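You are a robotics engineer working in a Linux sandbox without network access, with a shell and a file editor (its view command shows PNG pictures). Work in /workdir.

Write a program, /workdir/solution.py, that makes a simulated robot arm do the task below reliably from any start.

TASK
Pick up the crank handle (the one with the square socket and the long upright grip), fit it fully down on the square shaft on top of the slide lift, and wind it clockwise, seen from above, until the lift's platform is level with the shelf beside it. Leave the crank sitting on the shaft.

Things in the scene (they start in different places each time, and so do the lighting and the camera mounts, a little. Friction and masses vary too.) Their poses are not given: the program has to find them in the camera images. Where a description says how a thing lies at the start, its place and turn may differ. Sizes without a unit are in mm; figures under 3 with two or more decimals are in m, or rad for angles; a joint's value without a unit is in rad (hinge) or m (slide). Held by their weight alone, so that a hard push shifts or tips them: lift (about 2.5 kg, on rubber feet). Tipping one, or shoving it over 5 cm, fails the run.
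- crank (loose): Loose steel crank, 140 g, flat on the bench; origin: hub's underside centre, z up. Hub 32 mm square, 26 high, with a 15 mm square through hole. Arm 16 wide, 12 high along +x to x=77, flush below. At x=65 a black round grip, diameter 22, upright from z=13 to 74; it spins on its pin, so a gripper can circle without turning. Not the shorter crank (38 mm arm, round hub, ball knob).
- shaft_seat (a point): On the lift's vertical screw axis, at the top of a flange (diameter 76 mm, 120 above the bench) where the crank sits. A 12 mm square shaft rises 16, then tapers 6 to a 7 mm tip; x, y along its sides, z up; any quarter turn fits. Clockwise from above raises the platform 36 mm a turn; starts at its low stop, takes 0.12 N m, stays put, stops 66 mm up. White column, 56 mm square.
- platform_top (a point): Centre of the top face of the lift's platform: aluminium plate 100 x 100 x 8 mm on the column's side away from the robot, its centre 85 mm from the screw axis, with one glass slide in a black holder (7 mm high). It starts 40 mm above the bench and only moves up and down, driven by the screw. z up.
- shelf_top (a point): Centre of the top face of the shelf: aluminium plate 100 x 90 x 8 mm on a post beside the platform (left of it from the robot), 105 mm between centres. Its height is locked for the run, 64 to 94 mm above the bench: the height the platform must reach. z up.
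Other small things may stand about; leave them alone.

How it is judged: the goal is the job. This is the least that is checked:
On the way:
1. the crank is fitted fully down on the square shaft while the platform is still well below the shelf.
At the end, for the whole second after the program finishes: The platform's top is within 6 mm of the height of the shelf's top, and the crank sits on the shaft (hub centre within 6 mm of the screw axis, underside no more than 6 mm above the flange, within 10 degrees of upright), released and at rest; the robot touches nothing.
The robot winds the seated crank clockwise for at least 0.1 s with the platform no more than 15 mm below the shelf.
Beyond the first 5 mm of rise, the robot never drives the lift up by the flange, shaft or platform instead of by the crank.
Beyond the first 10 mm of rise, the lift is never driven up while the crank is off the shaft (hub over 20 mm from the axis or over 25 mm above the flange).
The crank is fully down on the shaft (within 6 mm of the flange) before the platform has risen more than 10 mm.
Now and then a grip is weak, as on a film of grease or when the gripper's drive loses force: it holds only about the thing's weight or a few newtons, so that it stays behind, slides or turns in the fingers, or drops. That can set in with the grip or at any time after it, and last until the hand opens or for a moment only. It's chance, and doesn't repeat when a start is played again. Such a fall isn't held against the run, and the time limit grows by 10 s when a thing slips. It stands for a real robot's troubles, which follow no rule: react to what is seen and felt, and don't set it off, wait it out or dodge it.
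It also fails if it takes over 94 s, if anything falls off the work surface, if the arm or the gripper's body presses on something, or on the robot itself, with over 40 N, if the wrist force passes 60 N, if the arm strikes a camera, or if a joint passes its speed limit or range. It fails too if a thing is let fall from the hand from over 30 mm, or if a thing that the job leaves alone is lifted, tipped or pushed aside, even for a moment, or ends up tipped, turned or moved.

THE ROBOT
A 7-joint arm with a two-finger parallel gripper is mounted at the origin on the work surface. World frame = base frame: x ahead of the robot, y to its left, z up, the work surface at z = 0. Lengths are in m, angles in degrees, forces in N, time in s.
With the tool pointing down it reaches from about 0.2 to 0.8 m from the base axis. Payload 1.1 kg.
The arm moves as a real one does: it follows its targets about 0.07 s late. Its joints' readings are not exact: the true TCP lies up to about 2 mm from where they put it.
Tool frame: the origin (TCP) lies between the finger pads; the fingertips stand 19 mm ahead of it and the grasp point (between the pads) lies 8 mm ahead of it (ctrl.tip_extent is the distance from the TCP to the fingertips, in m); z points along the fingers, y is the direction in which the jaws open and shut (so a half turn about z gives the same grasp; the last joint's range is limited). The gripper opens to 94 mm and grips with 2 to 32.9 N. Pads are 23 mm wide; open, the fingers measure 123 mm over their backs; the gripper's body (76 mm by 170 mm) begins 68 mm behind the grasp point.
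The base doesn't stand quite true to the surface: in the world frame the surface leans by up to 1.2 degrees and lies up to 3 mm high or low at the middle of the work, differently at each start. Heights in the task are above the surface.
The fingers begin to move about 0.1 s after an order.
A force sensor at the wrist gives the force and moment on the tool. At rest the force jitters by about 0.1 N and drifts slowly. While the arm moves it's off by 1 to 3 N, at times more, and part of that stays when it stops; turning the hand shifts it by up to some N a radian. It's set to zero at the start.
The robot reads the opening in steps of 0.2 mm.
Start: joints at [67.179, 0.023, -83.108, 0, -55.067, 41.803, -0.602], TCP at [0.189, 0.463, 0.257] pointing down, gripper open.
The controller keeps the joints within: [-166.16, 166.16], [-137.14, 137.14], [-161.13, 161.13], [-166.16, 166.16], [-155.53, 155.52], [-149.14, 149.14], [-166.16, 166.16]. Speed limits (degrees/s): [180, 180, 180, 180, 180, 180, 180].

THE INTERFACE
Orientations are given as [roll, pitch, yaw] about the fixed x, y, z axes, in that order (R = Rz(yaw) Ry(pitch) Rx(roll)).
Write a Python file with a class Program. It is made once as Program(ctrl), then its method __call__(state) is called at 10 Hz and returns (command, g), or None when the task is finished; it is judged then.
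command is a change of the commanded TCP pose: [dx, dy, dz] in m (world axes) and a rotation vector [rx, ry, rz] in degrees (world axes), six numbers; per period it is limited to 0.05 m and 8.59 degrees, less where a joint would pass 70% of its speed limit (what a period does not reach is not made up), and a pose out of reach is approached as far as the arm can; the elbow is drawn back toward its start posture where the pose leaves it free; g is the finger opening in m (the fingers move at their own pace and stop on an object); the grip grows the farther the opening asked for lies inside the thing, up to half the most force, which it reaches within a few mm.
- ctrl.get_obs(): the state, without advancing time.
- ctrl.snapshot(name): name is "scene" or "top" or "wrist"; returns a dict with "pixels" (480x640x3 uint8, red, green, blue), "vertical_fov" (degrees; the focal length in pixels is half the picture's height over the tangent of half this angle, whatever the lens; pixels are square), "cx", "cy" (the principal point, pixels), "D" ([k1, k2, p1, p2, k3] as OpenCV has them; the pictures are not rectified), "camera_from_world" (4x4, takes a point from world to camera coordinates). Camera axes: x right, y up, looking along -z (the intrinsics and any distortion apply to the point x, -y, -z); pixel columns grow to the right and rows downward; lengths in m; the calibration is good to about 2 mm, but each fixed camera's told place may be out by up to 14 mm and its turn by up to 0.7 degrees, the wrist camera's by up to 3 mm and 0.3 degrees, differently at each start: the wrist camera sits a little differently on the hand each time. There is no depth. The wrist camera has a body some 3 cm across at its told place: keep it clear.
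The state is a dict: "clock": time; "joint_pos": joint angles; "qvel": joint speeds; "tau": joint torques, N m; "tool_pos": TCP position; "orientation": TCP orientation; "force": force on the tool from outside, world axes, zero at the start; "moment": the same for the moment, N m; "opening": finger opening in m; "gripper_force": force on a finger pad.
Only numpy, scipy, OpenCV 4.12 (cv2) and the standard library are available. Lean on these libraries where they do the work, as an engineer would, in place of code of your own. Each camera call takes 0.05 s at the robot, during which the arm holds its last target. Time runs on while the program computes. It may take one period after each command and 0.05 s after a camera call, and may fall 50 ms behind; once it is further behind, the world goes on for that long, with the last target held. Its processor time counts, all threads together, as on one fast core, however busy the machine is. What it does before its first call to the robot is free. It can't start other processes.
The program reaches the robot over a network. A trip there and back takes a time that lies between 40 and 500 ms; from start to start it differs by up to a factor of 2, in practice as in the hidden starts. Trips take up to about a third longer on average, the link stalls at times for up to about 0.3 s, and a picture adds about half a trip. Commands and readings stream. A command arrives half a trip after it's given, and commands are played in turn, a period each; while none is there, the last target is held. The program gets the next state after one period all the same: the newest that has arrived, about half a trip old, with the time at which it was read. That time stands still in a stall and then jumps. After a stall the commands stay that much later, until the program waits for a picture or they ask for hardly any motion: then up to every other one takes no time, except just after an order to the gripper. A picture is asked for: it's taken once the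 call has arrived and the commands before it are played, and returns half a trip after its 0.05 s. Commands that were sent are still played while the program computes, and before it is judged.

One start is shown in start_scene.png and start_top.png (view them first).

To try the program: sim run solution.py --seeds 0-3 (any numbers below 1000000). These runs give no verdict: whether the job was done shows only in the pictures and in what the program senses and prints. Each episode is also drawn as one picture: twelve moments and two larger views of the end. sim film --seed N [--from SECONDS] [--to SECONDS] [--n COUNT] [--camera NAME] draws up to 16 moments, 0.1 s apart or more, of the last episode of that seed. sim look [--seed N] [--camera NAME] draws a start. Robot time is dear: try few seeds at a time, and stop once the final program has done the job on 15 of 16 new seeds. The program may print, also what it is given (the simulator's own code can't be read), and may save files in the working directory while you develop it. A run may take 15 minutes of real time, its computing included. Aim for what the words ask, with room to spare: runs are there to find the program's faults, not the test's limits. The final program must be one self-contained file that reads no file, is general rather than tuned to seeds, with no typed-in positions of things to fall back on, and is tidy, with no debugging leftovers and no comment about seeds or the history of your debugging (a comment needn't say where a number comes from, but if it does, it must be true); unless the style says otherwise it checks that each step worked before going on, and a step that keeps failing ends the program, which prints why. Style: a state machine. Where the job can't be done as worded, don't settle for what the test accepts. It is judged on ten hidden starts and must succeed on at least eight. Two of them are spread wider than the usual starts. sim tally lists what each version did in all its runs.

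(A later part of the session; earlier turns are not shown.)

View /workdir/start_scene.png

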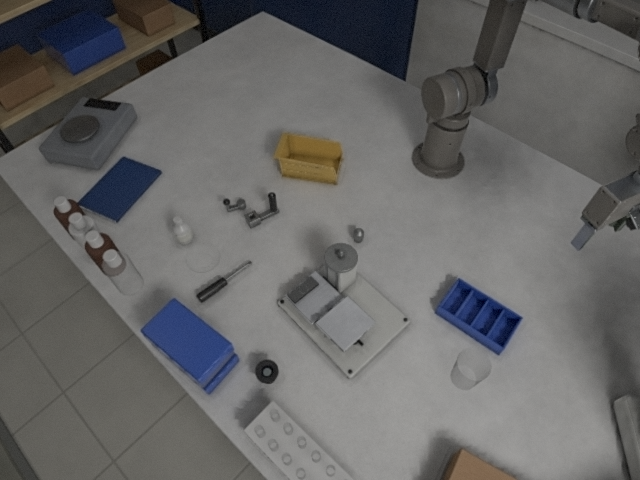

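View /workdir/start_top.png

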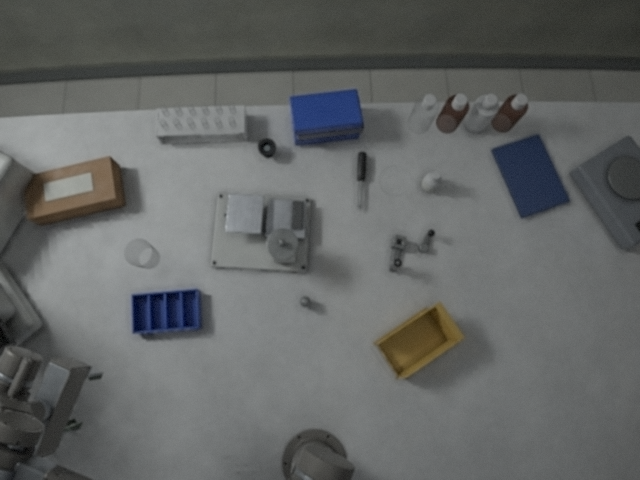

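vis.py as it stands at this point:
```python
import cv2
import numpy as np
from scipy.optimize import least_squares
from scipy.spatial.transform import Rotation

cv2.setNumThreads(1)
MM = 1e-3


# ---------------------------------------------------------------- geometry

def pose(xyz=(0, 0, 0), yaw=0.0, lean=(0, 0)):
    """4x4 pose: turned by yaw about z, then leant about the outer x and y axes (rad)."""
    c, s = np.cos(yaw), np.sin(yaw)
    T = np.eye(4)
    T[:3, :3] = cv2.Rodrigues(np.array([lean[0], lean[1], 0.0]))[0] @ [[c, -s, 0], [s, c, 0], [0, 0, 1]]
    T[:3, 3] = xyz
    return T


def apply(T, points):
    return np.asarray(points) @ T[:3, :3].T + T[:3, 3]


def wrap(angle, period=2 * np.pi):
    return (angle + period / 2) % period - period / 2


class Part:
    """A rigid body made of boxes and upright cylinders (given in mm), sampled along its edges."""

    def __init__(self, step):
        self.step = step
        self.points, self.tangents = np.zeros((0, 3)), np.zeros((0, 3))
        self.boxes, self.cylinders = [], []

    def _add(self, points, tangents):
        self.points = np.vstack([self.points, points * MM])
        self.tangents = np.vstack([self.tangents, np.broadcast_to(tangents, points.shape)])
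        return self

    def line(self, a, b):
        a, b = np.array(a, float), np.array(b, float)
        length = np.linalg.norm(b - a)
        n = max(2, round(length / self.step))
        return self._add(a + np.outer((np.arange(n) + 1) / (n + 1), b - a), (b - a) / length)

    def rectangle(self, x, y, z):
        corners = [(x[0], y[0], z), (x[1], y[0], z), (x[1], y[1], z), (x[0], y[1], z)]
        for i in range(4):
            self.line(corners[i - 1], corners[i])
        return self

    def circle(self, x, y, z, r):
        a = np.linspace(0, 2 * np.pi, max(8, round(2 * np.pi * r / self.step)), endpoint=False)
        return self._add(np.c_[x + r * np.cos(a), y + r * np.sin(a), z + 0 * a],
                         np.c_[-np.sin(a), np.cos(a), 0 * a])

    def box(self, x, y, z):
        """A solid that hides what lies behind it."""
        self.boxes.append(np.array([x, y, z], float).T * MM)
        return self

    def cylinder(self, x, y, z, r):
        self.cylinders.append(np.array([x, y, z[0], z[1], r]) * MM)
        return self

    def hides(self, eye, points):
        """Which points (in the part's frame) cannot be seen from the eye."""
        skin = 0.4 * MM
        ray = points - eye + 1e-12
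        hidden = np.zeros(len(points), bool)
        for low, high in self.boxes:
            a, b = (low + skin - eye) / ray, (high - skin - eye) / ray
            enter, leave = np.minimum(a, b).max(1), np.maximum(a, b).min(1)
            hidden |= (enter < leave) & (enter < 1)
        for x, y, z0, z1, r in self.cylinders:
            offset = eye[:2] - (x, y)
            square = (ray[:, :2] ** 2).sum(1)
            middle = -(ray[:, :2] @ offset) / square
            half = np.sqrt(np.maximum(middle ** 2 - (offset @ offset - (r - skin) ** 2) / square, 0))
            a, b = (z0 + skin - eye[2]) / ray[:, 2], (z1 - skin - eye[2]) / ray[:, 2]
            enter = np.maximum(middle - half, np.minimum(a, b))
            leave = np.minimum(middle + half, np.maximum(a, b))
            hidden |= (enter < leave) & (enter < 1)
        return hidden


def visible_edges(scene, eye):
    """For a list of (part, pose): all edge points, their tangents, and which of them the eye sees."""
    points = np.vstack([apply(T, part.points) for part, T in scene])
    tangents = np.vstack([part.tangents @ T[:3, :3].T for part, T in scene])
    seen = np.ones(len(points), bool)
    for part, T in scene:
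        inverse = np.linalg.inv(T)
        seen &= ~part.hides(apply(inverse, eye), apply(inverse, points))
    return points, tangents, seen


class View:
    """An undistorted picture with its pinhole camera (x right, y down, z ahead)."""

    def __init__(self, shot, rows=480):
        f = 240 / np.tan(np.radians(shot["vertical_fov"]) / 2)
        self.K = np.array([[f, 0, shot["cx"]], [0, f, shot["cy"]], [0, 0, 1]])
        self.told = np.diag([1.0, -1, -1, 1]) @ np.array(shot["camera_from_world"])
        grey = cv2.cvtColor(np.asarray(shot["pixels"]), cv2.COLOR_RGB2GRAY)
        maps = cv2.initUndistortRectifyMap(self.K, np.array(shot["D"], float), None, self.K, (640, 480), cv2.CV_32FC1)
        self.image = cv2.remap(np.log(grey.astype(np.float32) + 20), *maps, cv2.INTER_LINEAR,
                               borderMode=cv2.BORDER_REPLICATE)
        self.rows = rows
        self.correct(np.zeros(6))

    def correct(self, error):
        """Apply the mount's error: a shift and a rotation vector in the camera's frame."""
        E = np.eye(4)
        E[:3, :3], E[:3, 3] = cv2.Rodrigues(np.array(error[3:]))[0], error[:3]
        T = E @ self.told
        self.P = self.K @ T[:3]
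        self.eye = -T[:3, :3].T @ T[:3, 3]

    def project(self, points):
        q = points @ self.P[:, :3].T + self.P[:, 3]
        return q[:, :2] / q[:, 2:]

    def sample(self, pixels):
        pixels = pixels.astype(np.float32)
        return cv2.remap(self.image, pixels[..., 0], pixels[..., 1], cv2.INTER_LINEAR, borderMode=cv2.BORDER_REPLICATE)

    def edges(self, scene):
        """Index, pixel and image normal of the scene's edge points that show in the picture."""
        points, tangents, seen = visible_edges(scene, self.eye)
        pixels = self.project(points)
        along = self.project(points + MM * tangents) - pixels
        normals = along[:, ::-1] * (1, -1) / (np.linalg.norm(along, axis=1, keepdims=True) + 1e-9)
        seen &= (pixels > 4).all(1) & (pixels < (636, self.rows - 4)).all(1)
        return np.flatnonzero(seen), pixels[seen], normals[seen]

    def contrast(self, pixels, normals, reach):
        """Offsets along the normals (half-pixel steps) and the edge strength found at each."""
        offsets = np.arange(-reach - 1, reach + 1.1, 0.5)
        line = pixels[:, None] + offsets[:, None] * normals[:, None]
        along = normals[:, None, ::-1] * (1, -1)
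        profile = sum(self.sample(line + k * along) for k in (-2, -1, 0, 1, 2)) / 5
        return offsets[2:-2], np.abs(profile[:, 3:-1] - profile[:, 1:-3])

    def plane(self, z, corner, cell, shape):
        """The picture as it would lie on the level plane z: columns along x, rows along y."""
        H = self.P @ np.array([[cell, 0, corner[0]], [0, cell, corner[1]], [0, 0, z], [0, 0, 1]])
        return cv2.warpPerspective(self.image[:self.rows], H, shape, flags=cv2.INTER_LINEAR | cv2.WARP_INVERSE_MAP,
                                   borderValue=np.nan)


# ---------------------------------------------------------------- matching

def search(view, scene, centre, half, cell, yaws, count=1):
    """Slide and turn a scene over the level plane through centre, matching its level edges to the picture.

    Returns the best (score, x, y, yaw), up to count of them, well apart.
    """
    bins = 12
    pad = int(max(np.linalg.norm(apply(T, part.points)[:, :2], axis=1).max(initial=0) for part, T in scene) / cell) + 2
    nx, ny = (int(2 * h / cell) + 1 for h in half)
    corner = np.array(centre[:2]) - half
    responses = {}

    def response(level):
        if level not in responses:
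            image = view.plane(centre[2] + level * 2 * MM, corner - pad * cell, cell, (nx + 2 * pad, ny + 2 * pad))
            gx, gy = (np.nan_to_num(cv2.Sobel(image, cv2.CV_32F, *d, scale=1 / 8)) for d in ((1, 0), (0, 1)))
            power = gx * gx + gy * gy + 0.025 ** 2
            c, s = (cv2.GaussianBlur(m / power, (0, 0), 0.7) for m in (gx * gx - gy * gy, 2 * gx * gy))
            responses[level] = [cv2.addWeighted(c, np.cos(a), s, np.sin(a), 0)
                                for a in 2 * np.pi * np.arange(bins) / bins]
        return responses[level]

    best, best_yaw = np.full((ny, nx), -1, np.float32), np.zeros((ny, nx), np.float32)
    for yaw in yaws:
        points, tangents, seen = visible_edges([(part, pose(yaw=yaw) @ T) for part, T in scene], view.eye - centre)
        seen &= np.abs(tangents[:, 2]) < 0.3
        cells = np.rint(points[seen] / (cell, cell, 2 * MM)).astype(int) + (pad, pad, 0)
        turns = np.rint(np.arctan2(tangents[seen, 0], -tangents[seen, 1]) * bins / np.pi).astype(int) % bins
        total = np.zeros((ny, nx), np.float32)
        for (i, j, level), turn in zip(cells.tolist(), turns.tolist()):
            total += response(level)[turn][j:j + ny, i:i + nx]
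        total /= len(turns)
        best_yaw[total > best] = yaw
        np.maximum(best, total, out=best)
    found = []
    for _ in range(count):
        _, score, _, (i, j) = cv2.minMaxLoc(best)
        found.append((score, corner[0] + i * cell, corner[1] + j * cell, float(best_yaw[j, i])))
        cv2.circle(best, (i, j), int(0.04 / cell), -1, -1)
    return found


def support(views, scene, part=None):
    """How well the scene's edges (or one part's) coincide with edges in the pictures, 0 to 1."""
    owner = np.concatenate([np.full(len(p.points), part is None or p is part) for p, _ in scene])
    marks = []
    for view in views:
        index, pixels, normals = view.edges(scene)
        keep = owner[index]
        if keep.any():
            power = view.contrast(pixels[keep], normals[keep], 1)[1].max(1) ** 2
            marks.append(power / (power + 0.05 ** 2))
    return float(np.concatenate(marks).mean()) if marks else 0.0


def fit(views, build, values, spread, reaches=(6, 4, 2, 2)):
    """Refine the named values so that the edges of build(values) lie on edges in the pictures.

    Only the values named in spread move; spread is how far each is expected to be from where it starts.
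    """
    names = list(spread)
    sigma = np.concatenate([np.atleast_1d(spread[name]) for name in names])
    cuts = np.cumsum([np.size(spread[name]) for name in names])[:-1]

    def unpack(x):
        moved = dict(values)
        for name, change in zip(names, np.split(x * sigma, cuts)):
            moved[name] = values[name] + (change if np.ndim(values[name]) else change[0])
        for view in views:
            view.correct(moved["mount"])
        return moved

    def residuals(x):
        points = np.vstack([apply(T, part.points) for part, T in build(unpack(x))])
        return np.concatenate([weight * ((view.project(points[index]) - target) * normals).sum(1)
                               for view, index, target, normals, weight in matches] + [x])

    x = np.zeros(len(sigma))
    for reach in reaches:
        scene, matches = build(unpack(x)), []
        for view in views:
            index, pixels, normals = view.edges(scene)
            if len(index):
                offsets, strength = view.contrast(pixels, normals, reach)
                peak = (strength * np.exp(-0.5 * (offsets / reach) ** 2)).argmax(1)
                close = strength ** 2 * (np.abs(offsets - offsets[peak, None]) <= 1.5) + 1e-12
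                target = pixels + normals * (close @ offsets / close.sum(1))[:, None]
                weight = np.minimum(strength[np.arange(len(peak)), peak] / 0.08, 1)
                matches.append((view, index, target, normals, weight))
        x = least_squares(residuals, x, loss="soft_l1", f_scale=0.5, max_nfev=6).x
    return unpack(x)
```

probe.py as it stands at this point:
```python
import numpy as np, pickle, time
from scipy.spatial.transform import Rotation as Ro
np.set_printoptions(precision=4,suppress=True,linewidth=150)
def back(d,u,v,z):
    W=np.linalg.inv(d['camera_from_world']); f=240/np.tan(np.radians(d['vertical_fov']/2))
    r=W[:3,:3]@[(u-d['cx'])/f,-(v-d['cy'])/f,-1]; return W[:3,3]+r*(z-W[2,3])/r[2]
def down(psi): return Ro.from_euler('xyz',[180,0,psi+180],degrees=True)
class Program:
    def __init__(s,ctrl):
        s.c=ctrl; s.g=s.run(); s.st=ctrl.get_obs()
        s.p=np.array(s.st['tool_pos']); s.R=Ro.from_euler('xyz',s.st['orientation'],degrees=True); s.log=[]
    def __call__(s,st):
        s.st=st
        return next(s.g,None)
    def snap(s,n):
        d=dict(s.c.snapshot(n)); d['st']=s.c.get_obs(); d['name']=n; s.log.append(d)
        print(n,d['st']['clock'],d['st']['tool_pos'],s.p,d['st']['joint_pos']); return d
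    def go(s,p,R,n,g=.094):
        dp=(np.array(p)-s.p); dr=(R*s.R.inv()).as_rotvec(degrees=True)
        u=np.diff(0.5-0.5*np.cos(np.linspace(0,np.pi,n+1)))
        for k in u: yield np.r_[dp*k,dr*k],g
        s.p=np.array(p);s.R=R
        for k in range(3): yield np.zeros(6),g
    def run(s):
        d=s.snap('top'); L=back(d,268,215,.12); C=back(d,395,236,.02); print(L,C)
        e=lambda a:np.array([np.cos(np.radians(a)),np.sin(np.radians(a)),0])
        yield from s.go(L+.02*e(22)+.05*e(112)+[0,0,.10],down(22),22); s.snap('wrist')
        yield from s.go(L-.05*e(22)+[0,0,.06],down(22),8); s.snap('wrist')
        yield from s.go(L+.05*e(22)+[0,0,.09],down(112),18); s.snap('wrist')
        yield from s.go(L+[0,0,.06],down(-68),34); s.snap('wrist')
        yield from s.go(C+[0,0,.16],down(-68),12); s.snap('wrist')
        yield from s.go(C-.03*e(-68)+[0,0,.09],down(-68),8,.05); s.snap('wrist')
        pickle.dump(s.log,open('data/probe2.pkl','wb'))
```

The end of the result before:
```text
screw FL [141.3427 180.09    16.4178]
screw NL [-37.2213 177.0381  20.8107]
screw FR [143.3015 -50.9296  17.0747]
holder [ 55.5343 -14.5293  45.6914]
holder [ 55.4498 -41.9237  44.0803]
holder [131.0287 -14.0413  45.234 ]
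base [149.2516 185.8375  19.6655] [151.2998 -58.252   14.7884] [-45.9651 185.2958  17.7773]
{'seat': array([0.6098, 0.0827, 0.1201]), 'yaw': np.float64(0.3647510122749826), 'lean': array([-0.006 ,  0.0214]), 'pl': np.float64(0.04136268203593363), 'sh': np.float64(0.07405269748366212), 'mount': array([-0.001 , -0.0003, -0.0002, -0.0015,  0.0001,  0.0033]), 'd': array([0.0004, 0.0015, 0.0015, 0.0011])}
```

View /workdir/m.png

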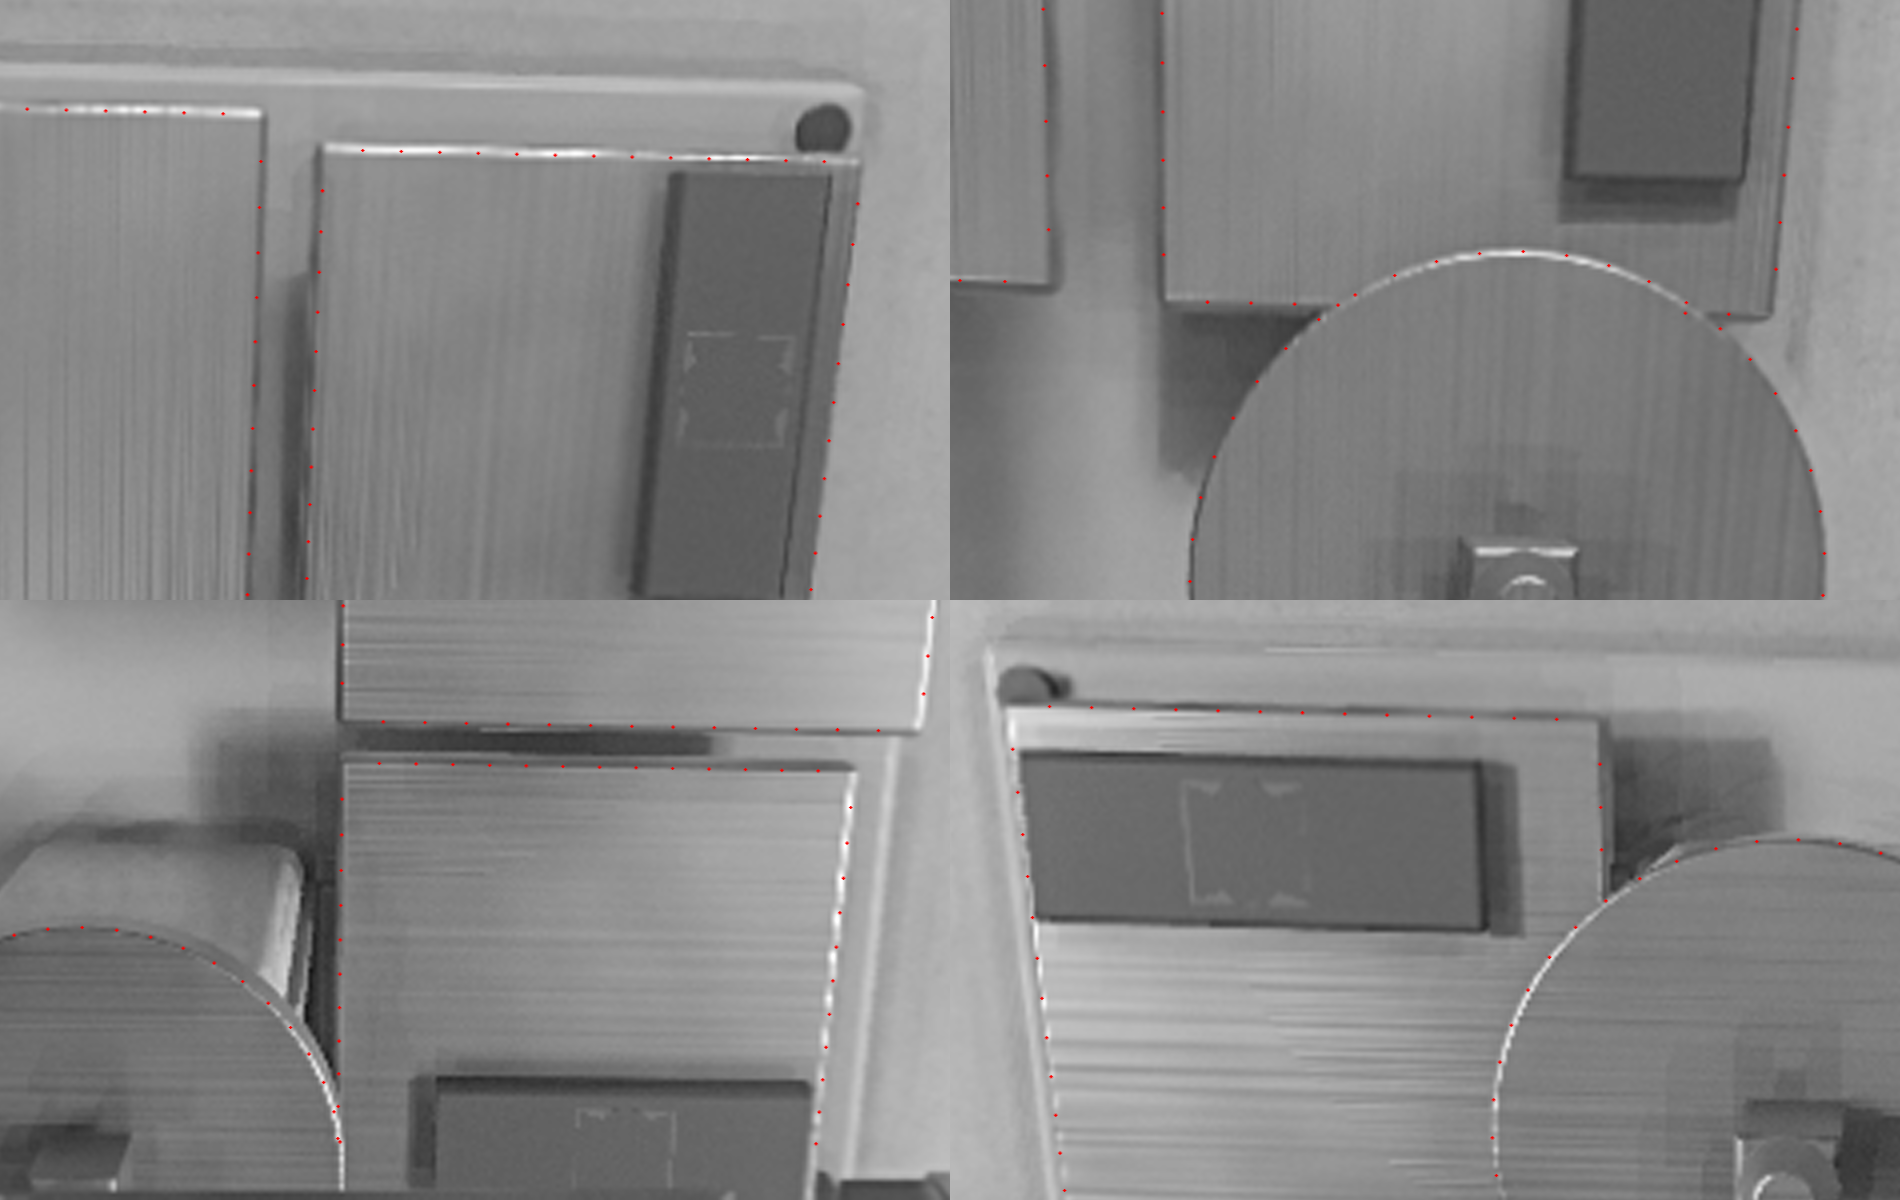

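```bash
cd /workdir; python3 - <<'E'
s=open('vis.py').read()
s=s.replace('''        self.points, self.tangents = np.zeros((0, 3)), np.zeros((0, 3))
''','''        self.points, self.tangents, self.facing = np.zeros((3, 0, 3))
''')
s=s.replace('''    def _add(self, points, tangents):
''','''    def _add(self, points, tangents, facing=0.0):
''')
s=s.replace('''points.shape)])
        return self

    def line(self, a, b):
''','''points.shape)])
        self.facing = np.vstack([self.facing, np.broadcast_to(facing, points.shape)])
        return self

    def line(self, a, b, facing=0.0):
''')
s=s.replace('''(b - a) / length)
''','''(b - a) / length, facing)
''')
s=s.replace('''    def box(self''','''    def outline(self, x, y, z, r):
        """Lines up a cylinder's side, each of which shows only when it is seen edge-on."""
        for a in np.radians(np.arange(0, 360, 15)):
            c, s = np.cos(a), np.sin(a)
            self.line((x + r * c, y + r * s, z[0]), (x + r * c, y + r * s, z[1]), (c, s, 0))
        return self

    def box(self''')
s=s.replace('''    seen = np.ones(len(points), bool)
''','''    facing = np.vstack([part.facing @ T[:3, :3].T for part, T in scene])
    across = np.cross(facing, tangents)
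    seen = np.abs(((points - eye) * facing).sum(1)) <= 0.132 * np.abs(((points - eye) * across).sum(1))
''')
s+='''

# ---------------------------------------------------------------- the things

SEAT_HEIGHT, PLATFORM_LOW, PLATFORM_HIGH = 120 * MM, 40 * MM, 106 * MM
SHELF_LOW, SHELF_HIGH = 64 * MM, 94 * MM
LEAD, THROW = 36 * MM, 65 * MM

# Edges are set in from the nominal sizes, to where their bevels show.
CRANK = (Part(4).rectangle((-15.6, 15.6), (-15.6, 15.6), 26).rectangle((-7.7, 7.7), (-7.7, 7.7), 26)
         .rectangle((-16, 16), (-16, 16), 0)
         .line((16, -7.7, 12), (77, -7.7, 12)).line((16, 7.7, 12), (77, 7.7, 12))
         .line((16, -8, 0), (77, -8, 0)).line((16, 8, 0), (77, 8, 0))
         .circle(65, 0, 74, 10.7).circle(65, 0, 74.5, 4).outline(65, 0, (13, 74), 10.8)
         .box((-16, 16), (-16, 16), (0, 26)).box((16, 77), (-8, 8), (0, 12)).cylinder(65, 0, (13, 74), 11))
FLANGE = Part(5).circle(0, 0, 0, 37.6).cylinder(0, 0, (-6, 0), 38).box((-28, 28), (-28, 28), (-104, -6))
SHAFT = (Part(1.5).rectangle((-5.8, 5.8), (-5.8, 5.8), 16).rectangle((-6, 6), (-6, 6), 0)
         .box((-6, 6), (-6, 6), (0, 16)))
PLATFORM = (Part(7).rectangle((-48.7, 48.7), (-48.7, 48.7), 0)
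            .box((-50, 50), (-50, 50), (-8, 0)).box((-30, 46), (-42, -14), (0, 6)))
SHELF = Part(7).rectangle((-48.7, 48.7), (-43.7, 43.7), 0).box((-50, 50), (-45, 45), (-8, 0))
# The slide holder and the lift's foot plate with its screws only help to recognise the lift.
HOLDER = Part(7).rectangle((-30, 46), (-42, -14), 6)
FOOT = (Part(14).rectangle((-46, 151), (-58, 186), -104)
        .circle(142, 179, -101, 5).circle(-37, 179, -101, 5).circle(142, -51, -101, 5).circle(-37, -51, -101, 5))


def lift_scene(v, trim=False):
    """The lift's parts as (part, pose), from the named values v."""
    T = pose(v["seat"], v["yaw"], v["lean"])
    size = np.diag([v["size"], v["size"], 1, 1])
    platform = T @ pose((85 * MM, 0, v["platform"] - SEAT_HEIGHT))
    shelf = T @ pose((85 * MM, 105 * MM, v["shelf"] - SEAT_HEIGHT))
    scene = [(FLANGE, T), (PLATFORM, platform @ size), (SHELF, shelf @ size)]
    return scene + [(HOLDER, platform), (FOOT, T)] if trim else scene
'''
open('vis.py','w').write(s)
E
cat > t2.py <<'E'
from vis import *
import pickle,time
np.set_printoptions(precision=3,suppress=True,linewidth=150)
d=pickle.load(open('data/probe2.pkl','rb'))[0]
v=dict(seat=np.zeros(3),yaw=0,lean=np.zeros(2),platform=.04,shelf=.079,size=1.)
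ims=[]
for s in range(30):
    d['pixels']=cv2.imread(f'tops/t{s}.png')[...,::-1].copy();w=View(d)
    t=time.process_time()
    l=search(w,lift_scene(v,True),np.array([.5,0,.12]),np.array([.3,.55]),.004,np.radians(np.arange(-72,73,3)),2)
    t1=time.process_time()
    c=search(w,[(CRANK,np.eye(4))],np.array([.5,0,0]),np.array([.3,.55]),.0025,np.radians(np.arange(0,360,6)),3)
    print(s,np.array(l[0]),'%.2f'%l[1][0],np.array(c[0]),'%.2f %.2f'%(c[1][0],c[2][0]),'%.2f %.2f'%(t1-t,time.process_time()-t1))
    im=cv2.cvtColor(np.clip(np.exp(w.image)-20,0,255).astype('u1'),cv2.COLOR_GRAY2BGR)
    for sc,col in((lift_scene(dict(v,seat=np.r_[l[0][1:3],.12],yaw=l[0][3]),True),(0,0,255)),([(CRANK,pose((*c[0][1:3],0),c[0][3]))],(0,255,0)),([(CRANK,pose((*c[1][1:3],0),c[1][3]))],(255,0,0))):
        for p in w.edges(sc)[1]: im[int(p[1]+.5),int(p[0]+.5)]=col
    ims.append(im[90:340,140:520])
cv2.imwrite('m.png',np.vstack([np.hstack(ims[i:i+5]) for i in range(0,30,5)]))
E
python3 t2.py
```

View /workdir/m.png

```text
0 [0.391 0.328 0.334 0.052] 0.37 [0.474 0.385 0.352 6.178] 0.45 0.45 0.30 0.38
1 [0.455 0.596 0.098 0.367] 0.28 [ 0.472  0.56  -0.223  4.922] 0.40 0.39 0.28 0.36
2 [ 0.5    0.448  0.038 -0.262] 0.38 [0.444 0.33  0.34  0.   ] 0.44 0.42 0.29 0.35
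3 [0.45  0.516 0.166 0.   ] 0.38 [0.458 0.335 0.333 6.074] 0.45 0.45 0.29 0.37
4 [ 0.418  0.544  0.054 -0.471] 0.39 [0.452 0.41  0.377 6.074] 0.44 0.41 0.30 0.38
5 [ 0.423  0.504  0.058 -0.105] 0.34 [0.465 0.315 0.462 6.074] 0.43 0.41 0.29 0.37
6 [0.348 0.312 0.354 0.052] 0.32 [0.452 0.368 0.367 0.   ] 0.45 0.44 0.29 0.38
7 [ 0.483  0.58   0.05  -0.367] 0.40 [ 0.489  0.475 -0.243  1.257] 0.48 0.47 0.31 0.37
8 [0.414 0.484 0.198 0.314] 0.38 [0.453 0.285 0.425 5.969] 0.45 0.42 0.29 0.38
9 [0.46  0.588 0.154 0.209] 0.33 [ 0.485  0.588 -0.32   3.77 ] 0.43 0.42 0.29 0.37
10 [ 0.45   0.596  0.15  -0.367] 0.35 [0.43  0.408 0.448 5.655] 0.42 0.40 0.30 0.38
11 [ 0.503  0.556  0.09  -0.471] 0.39 [0.446 0.368 0.395 5.76 ] 0.45 0.44 0.29 0.38
12 [ 0.529  0.536  0.242 -0.209] 0.27 [0.456 0.315 0.46  0.105] 0.45 0.43 0.30 0.40
13 [ 0.586  0.496  0.198 -0.209] 0.29 [ 0.472  0.515 -0.073  0.419] 0.40 0.40 0.30 0.36
14 [0.405 0.632 0.09  0.209] 0.24 [0.385 0.33  0.458 0.314] 0.38 0.38 0.30 0.38
15 [ 0.573  0.552  0.238 -0.419] 0.28 [0.398 0.608 0.188 5.76 ] 0.40 0.40 0.30 0.37
16 [ 0.566  0.448  0.246 -0.262] 0.26 [ 0.516  0.505 -0.303  0.314] 0.40 0.40 0.30 0.46
17 [ 0.421  0.548  0.134 -0.157] 0.30 [ 0.475  0.365 -0.318  4.294] 0.40 0.39 0.30 0.37
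18 [ 0.41   0.488  0.086 -0.419] 0.27 [0.432 0.385 0.33  6.178] 0.43 0.42 0.30 0.39
19 [ 0.486  0.524  0.082 -0.367] 0.37 [0.446 0.292 0.407 6.074] 0.44 0.43 0.30 0.37
20 [0.399 0.496 0.186 0.157] 0.38 [0.501 0.288 0.412 6.178] 0.47 0.46 0.30 0.40
21 [ 0.429  0.428  0.046 -0.209] 0.35 [0.511 0.253 0.475 6.178] 0.49 0.46 0.47 0.36
22 [0.419 0.572 0.106 0.052] 0.34 [0.482 0.395 0.405 6.074] 0.45 0.44 0.29 0.37
23 [ 0.455  0.572  0.114 -0.367] 0.27 [ 0.434  0.515 -0.233  1.78 ] 0.42 0.41 0.29 0.36
24 [ 0.489  0.464  0.226 -0.052] 0.37 [0.479 0.295 0.417 0.105] 0.43 0.42 0.30 0.37
25 [ 0.437  0.48   0.034 -0.157] 0.22 [ 0.414  0.535 -0.175  1.78 ] 0.39 0.39 0.29 0.54
26 [0.384 0.504 0.066 0.105] 0.38 [0.472 0.39  0.382 5.864] 0.45 0.44 0.48 0.74
27 [ 0.445  0.612  0.038 -0.157] 0.36 [0.458 0.432 0.422 5.969] 0.44 0.44 0.57 0.73
28 [ 0.432  0.512  0.254 -0.524] 0.38 [0.465 0.348 0.355 5.969] 0.46 0.43 0.58 0.76
29 [ 0.449  0.532  0.166 -0.314] 0.36 [0.482 0.41  0.372 6.178] 0.48 0.46 0.39 0.38
```

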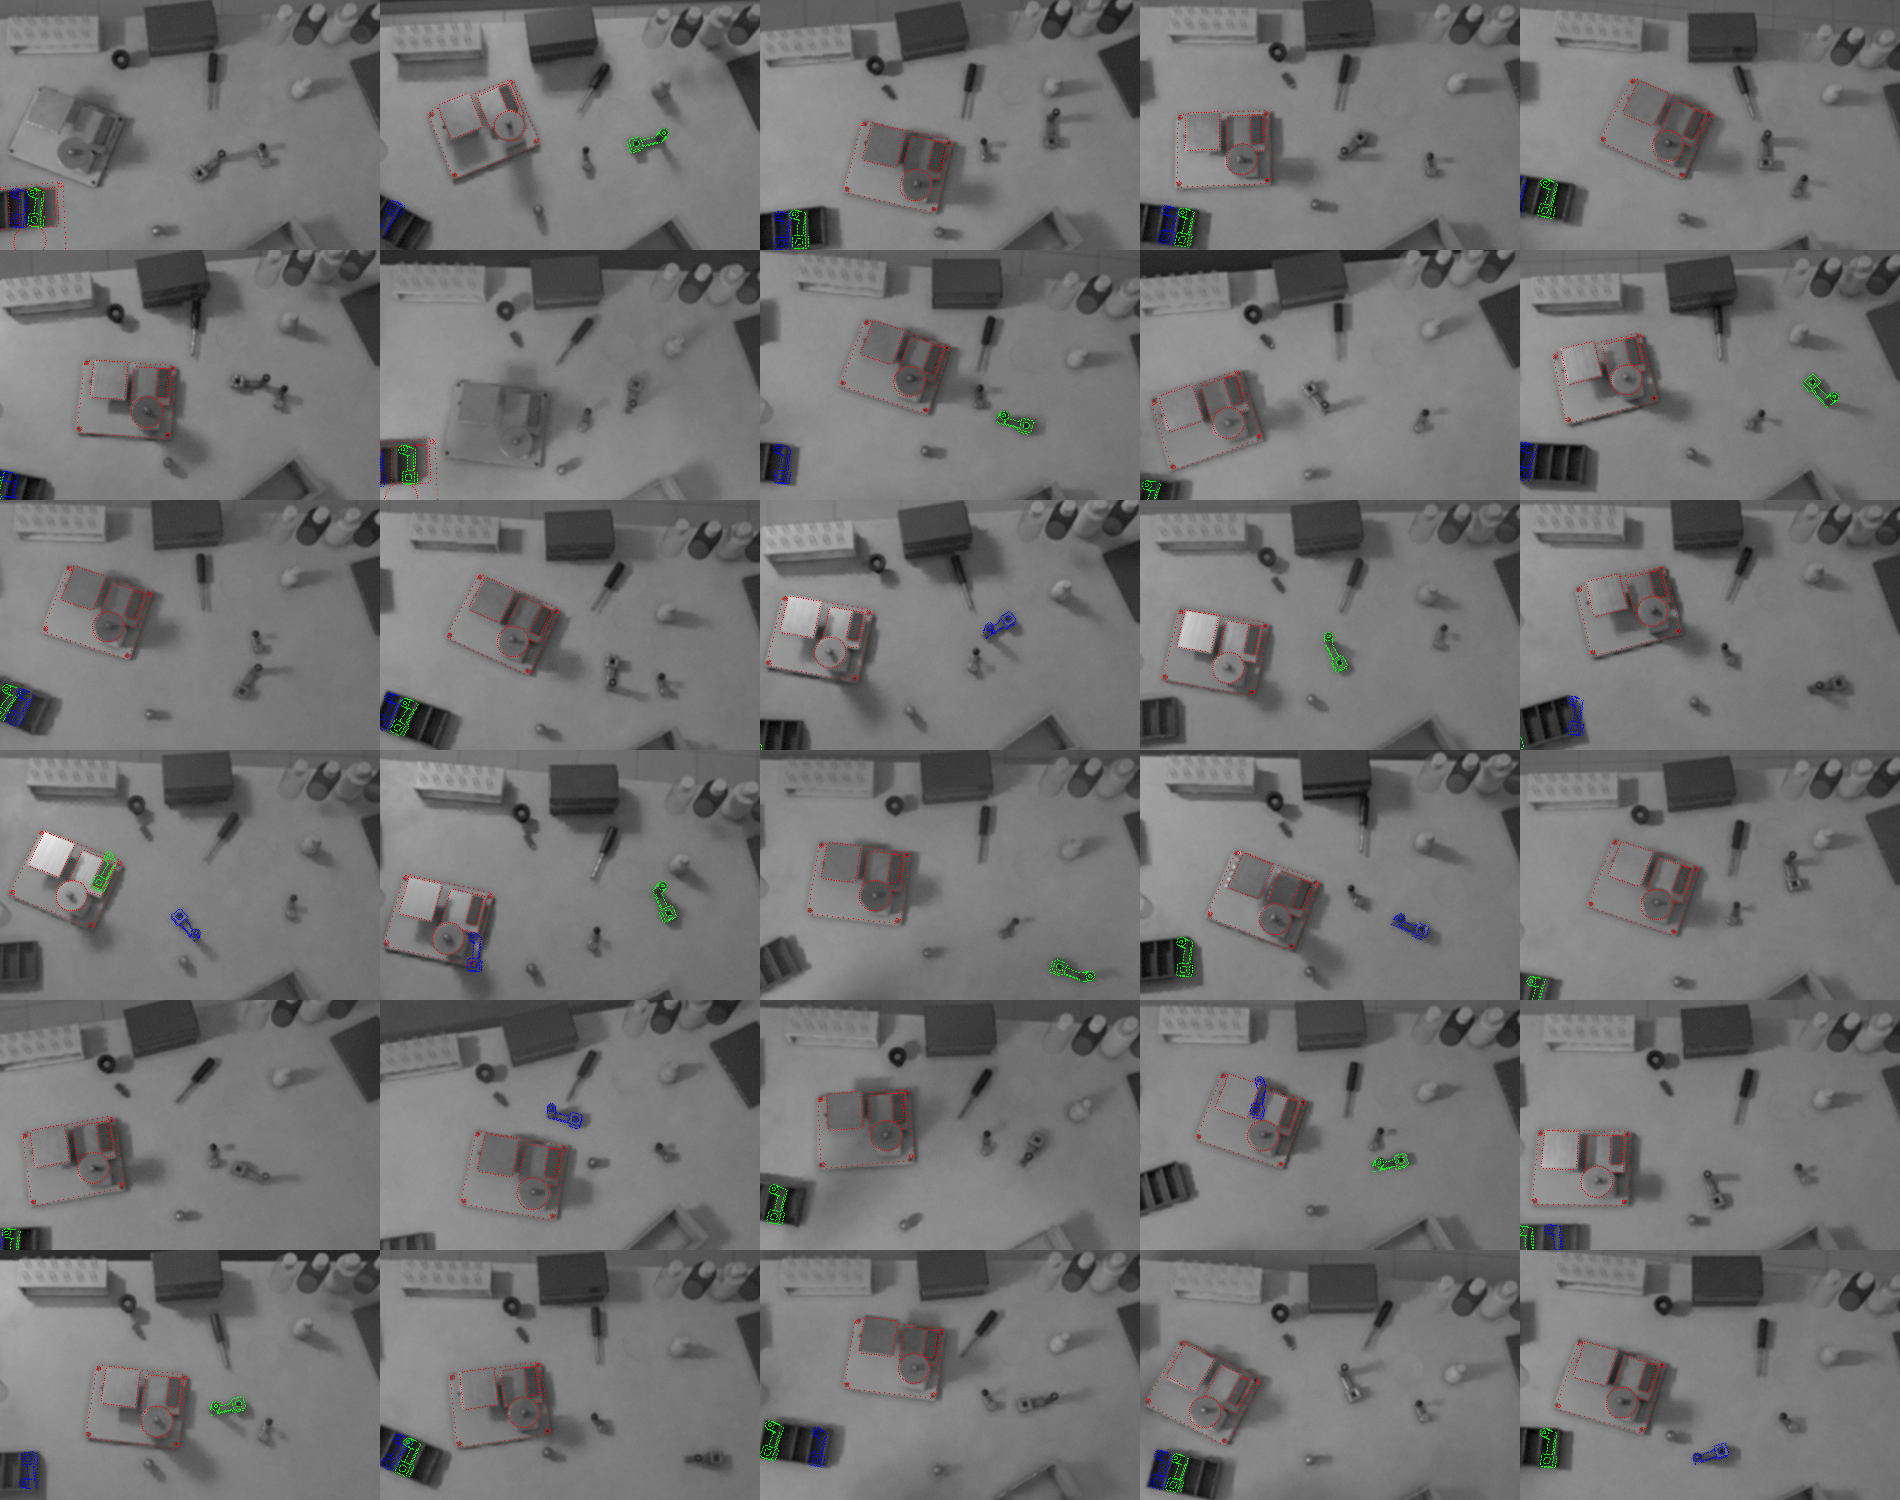

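```bash
cd /workdir; python3 - <<'E'
s=open('vis.py').read()
s=s.replace('''        self.rows = rows
''','''        hsv = cv2.cvtColor(cv2.blur(np.asarray(shot["pixels"]), (5, 5)), cv2.COLOR_RGB2HSV)
        coloured = cv2.remap(cv2.dilate(hsv[..., 1], np.ones((5, 5))), *maps, cv2.INTER_NEAREST) > 90
        self.colourless = np.where(coloured, np.float32("nan"), self.image)[:rows]
        self.rows = rows
''')
s=s.replace("self.image[:self.rows], H","self.colourless, H")
s+='''

def crank_likeness(view, T):
    """Correlation of the picture with a drawing of the crank at T: grey body, dark socket and grip."""
    def corners(x, y, z):
        return [(a * MM, b * MM, c * MM) for a in x for b in y for c in z]

    ring = np.linspace(0, 2 * np.pi, 12, endpoint=False)
    grip = np.array([(65 + 11 * np.cos(a), 11 * np.sin(a), z) for a in ring for z in (13, 74)]) * MM
    solids = [(corners((16, 77), (-8, 8), (0, 12)), 150), (corners((-16, 16), (-16, 16), (0, 26)), 150),
              (corners((-7.5, 7.5), (-7.5, 7.5), (26,)), 40), (grip, 40)]
    outlines = [view.project(apply(T, points)) for points, _ in solids]
    every = np.vstack(outlines)
    rim = int(np.ptp(every, axis=0).max() / 6) + 1
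    low, high = every.min(0).astype(int) - rim, every.max(0).astype(int) + rim
    if (low < 3).any() or (high > (637, view.rows - 3)).any():
        return 0.0
    drawing = np.full((high - low)[::-1], 255, np.uint8)
    for outline, (_, shade) in zip(outlines, solids):
        hull = cv2.convexHull(np.rint((outline - low) * 16).astype(np.int32))
        cv2.fillConvexPoly(drawing, hull, shade, cv2.LINE_8, 4)
    near = cv2.dilate((drawing < 255).astype(np.uint8), cv2.getStructuringElement(cv2.MORPH_ELLIPSE, (2 * rim,) * 2))
    patch = view.image[low[1] - 2:high[1] + 2, low[0] - 2:high[0] + 2]
    drawing = cv2.GaussianBlur(drawing.astype(np.float32), (0, 0), 1)
    return float(np.nan_to_num(cv2.matchTemplate(patch, drawing, cv2.TM_CCOEFF_NORMED, mask=near)).max())
'''
open('vis.py','w').write(s)
s=open('t2.py').read()
s=s.replace(",6)),3)",",6)),12)\n    c=sorted([(q[0]+crank_likeness(w,pose((*q[1:3],0),q[3])),*q[1:],q[0]) for q in c])[::-1]")
open('t2.py','w').write(s)
E
python3 t2.py
```

View /workdir/m.png

```text
0 [ 0.373  0.536  0.234 -0.367] 0.21 [ 1.168  0.49  -0.073  5.341  0.446] 1.10 0.97 0.32 0.53
1 [0.455 0.596 0.098 0.367] 0.26 [ 1.272  0.56  -0.223  4.922  0.472] 1.04 1.03 0.31 0.52
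2 [ 0.5    0.448  0.038 -0.262] 0.30 [ 1.192  0.768 -0.12   2.932  0.399] 1.19 1.03 0.31 0.53
3 [0.45  0.516 0.166 0.   ] 0.21 [ 1.171  0.583 -0.13   2.304  0.446] 1.12 0.85 0.32 0.52
4 [ 0.418  0.544  0.054 -0.471] 0.24 [ 1.208  0.51  -0.195  0.     0.404] 1.09 0.82 0.58 0.69
5 [ 0.423  0.504  0.058 -0.105] 0.22 [ 1.183  0.595 -0.178  4.608  0.388] 0.91 0.87 0.45 0.63
6 [ 0.324  0.436  0.086 -0.157] 0.21 [ 1.197  0.762 -0.11   2.618  0.392] 1.12 0.86 0.34 0.53
7 [ 0.483  0.58   0.05  -0.367] 0.24 [ 1.335  0.475 -0.243  1.257  0.489] 1.15 1.04 0.31 0.51
8 [0.414 0.484 0.198 0.314] 0.26 [ 1.149  0.585 -0.003  3.665  0.408] 1.07 1.03 0.33 0.52
9 [0.46  0.588 0.154 0.209] 0.18 [ 1.307  0.588 -0.32   3.77   0.485] 1.03 0.88 0.33 0.54
10 [ 0.45   0.596  0.15  -0.367] 0.22 [ 1.16   0.438 -0.175  5.655  0.37 ] 1.03 0.98 0.33 0.57
11 [ 0.503  0.556  0.09  -0.471] 0.27 [ 1.147  0.772 -0.193  2.723  0.39 ] 1.02 0.99 0.34 0.53
12 [ 0.529  0.536  0.242 -0.209] 0.27 [ 1.199  0.627 -0.208  2.094  0.451] 0.79 0.79 0.33 0.52
13 [ 0.586  0.496  0.198 -0.209] 0.28 [ 1.19   0.515 -0.073  0.419  0.472] 1.07 0.92 0.33 0.52
14 [0.405 0.632 0.09  0.209] 0.21 [ 1.18   0.453 -0.375  1.78   0.375] 0.98 0.90 0.32 0.60
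15 [ 0.573  0.552  0.238 -0.419] 0.28 [ 1.145  0.408 -0.1    0.733  0.37 ] 1.14 1.07 0.38 0.57
16 [ 0.566  0.448  0.246 -0.262] 0.24 [ 1.261  0.505 -0.303  0.314  0.516] 0.95 0.93 0.33 0.50
17 [ 0.421  0.548  0.134 -0.157] 0.20 [ 1.333  0.365 -0.318  4.294  0.475] 1.18 1.00 0.32 0.51
18 [ 0.41   0.488  0.086 -0.419] 0.21 [ 1.223  0.46  -0.28   1.152  0.427] 1.09 0.84 0.33 0.51
19 [ 0.486  0.524  0.082 -0.367] 0.30 [ 1.167  0.585 -0.273  0.105  0.399] 1.16 0.96 0.32 0.52
20 [0.399 0.496 0.186 0.157] 0.22 [ 1.185  0.492 -0.173  4.294  0.465] 1.18 0.95 0.32 0.54
21 [ 0.429  0.428  0.046 -0.209] 0.35 [ 1.261  0.633 -0.068  1.257  0.486] 1.13 1.03 0.31 0.54
22 [0.419 0.572 0.106 0.052] 0.21 [ 1.262  0.758 -0.16   2.618  0.416] 1.15 0.90 0.31 0.50
23 [ 0.455  0.572  0.114 -0.367] 0.20 [ 1.238  0.775 -0.125  2.932  0.385] 1.20 1.08 0.31 0.51
24 [ 0.489  0.464  0.226 -0.052] 0.24 [ 1.249  0.755 -0.165  2.827  0.416] 1.11 1.08 0.31 0.53
25 [ 0.437  0.48   0.034 -0.157] 0.22 [ 1.16   0.535 -0.175  1.78   0.414] 1.01 0.95 0.32 0.52
26 [0.384 0.504 0.066 0.105] 0.19 [ 1.192  0.383 -0.413  1.571  0.398] 0.96 0.93 0.33 0.53
27 [ 0.445  0.612  0.038 -0.157] 0.23 [ 1.238  0.525 -0.245  4.922  0.426] 1.22 0.96 0.31 0.50
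28 [ 0.432  0.512  0.254 -0.524] 0.23 [ 1.12   0.565 -0.115  0.419  0.415] 1.12 0.98 0.31 0.91
29 [ 0.449  0.532  0.166 -0.314] 0.25 [ 1.159  0.755 -0.205  3.037  0.358] 1.09 1.09 0.59 0.97
```

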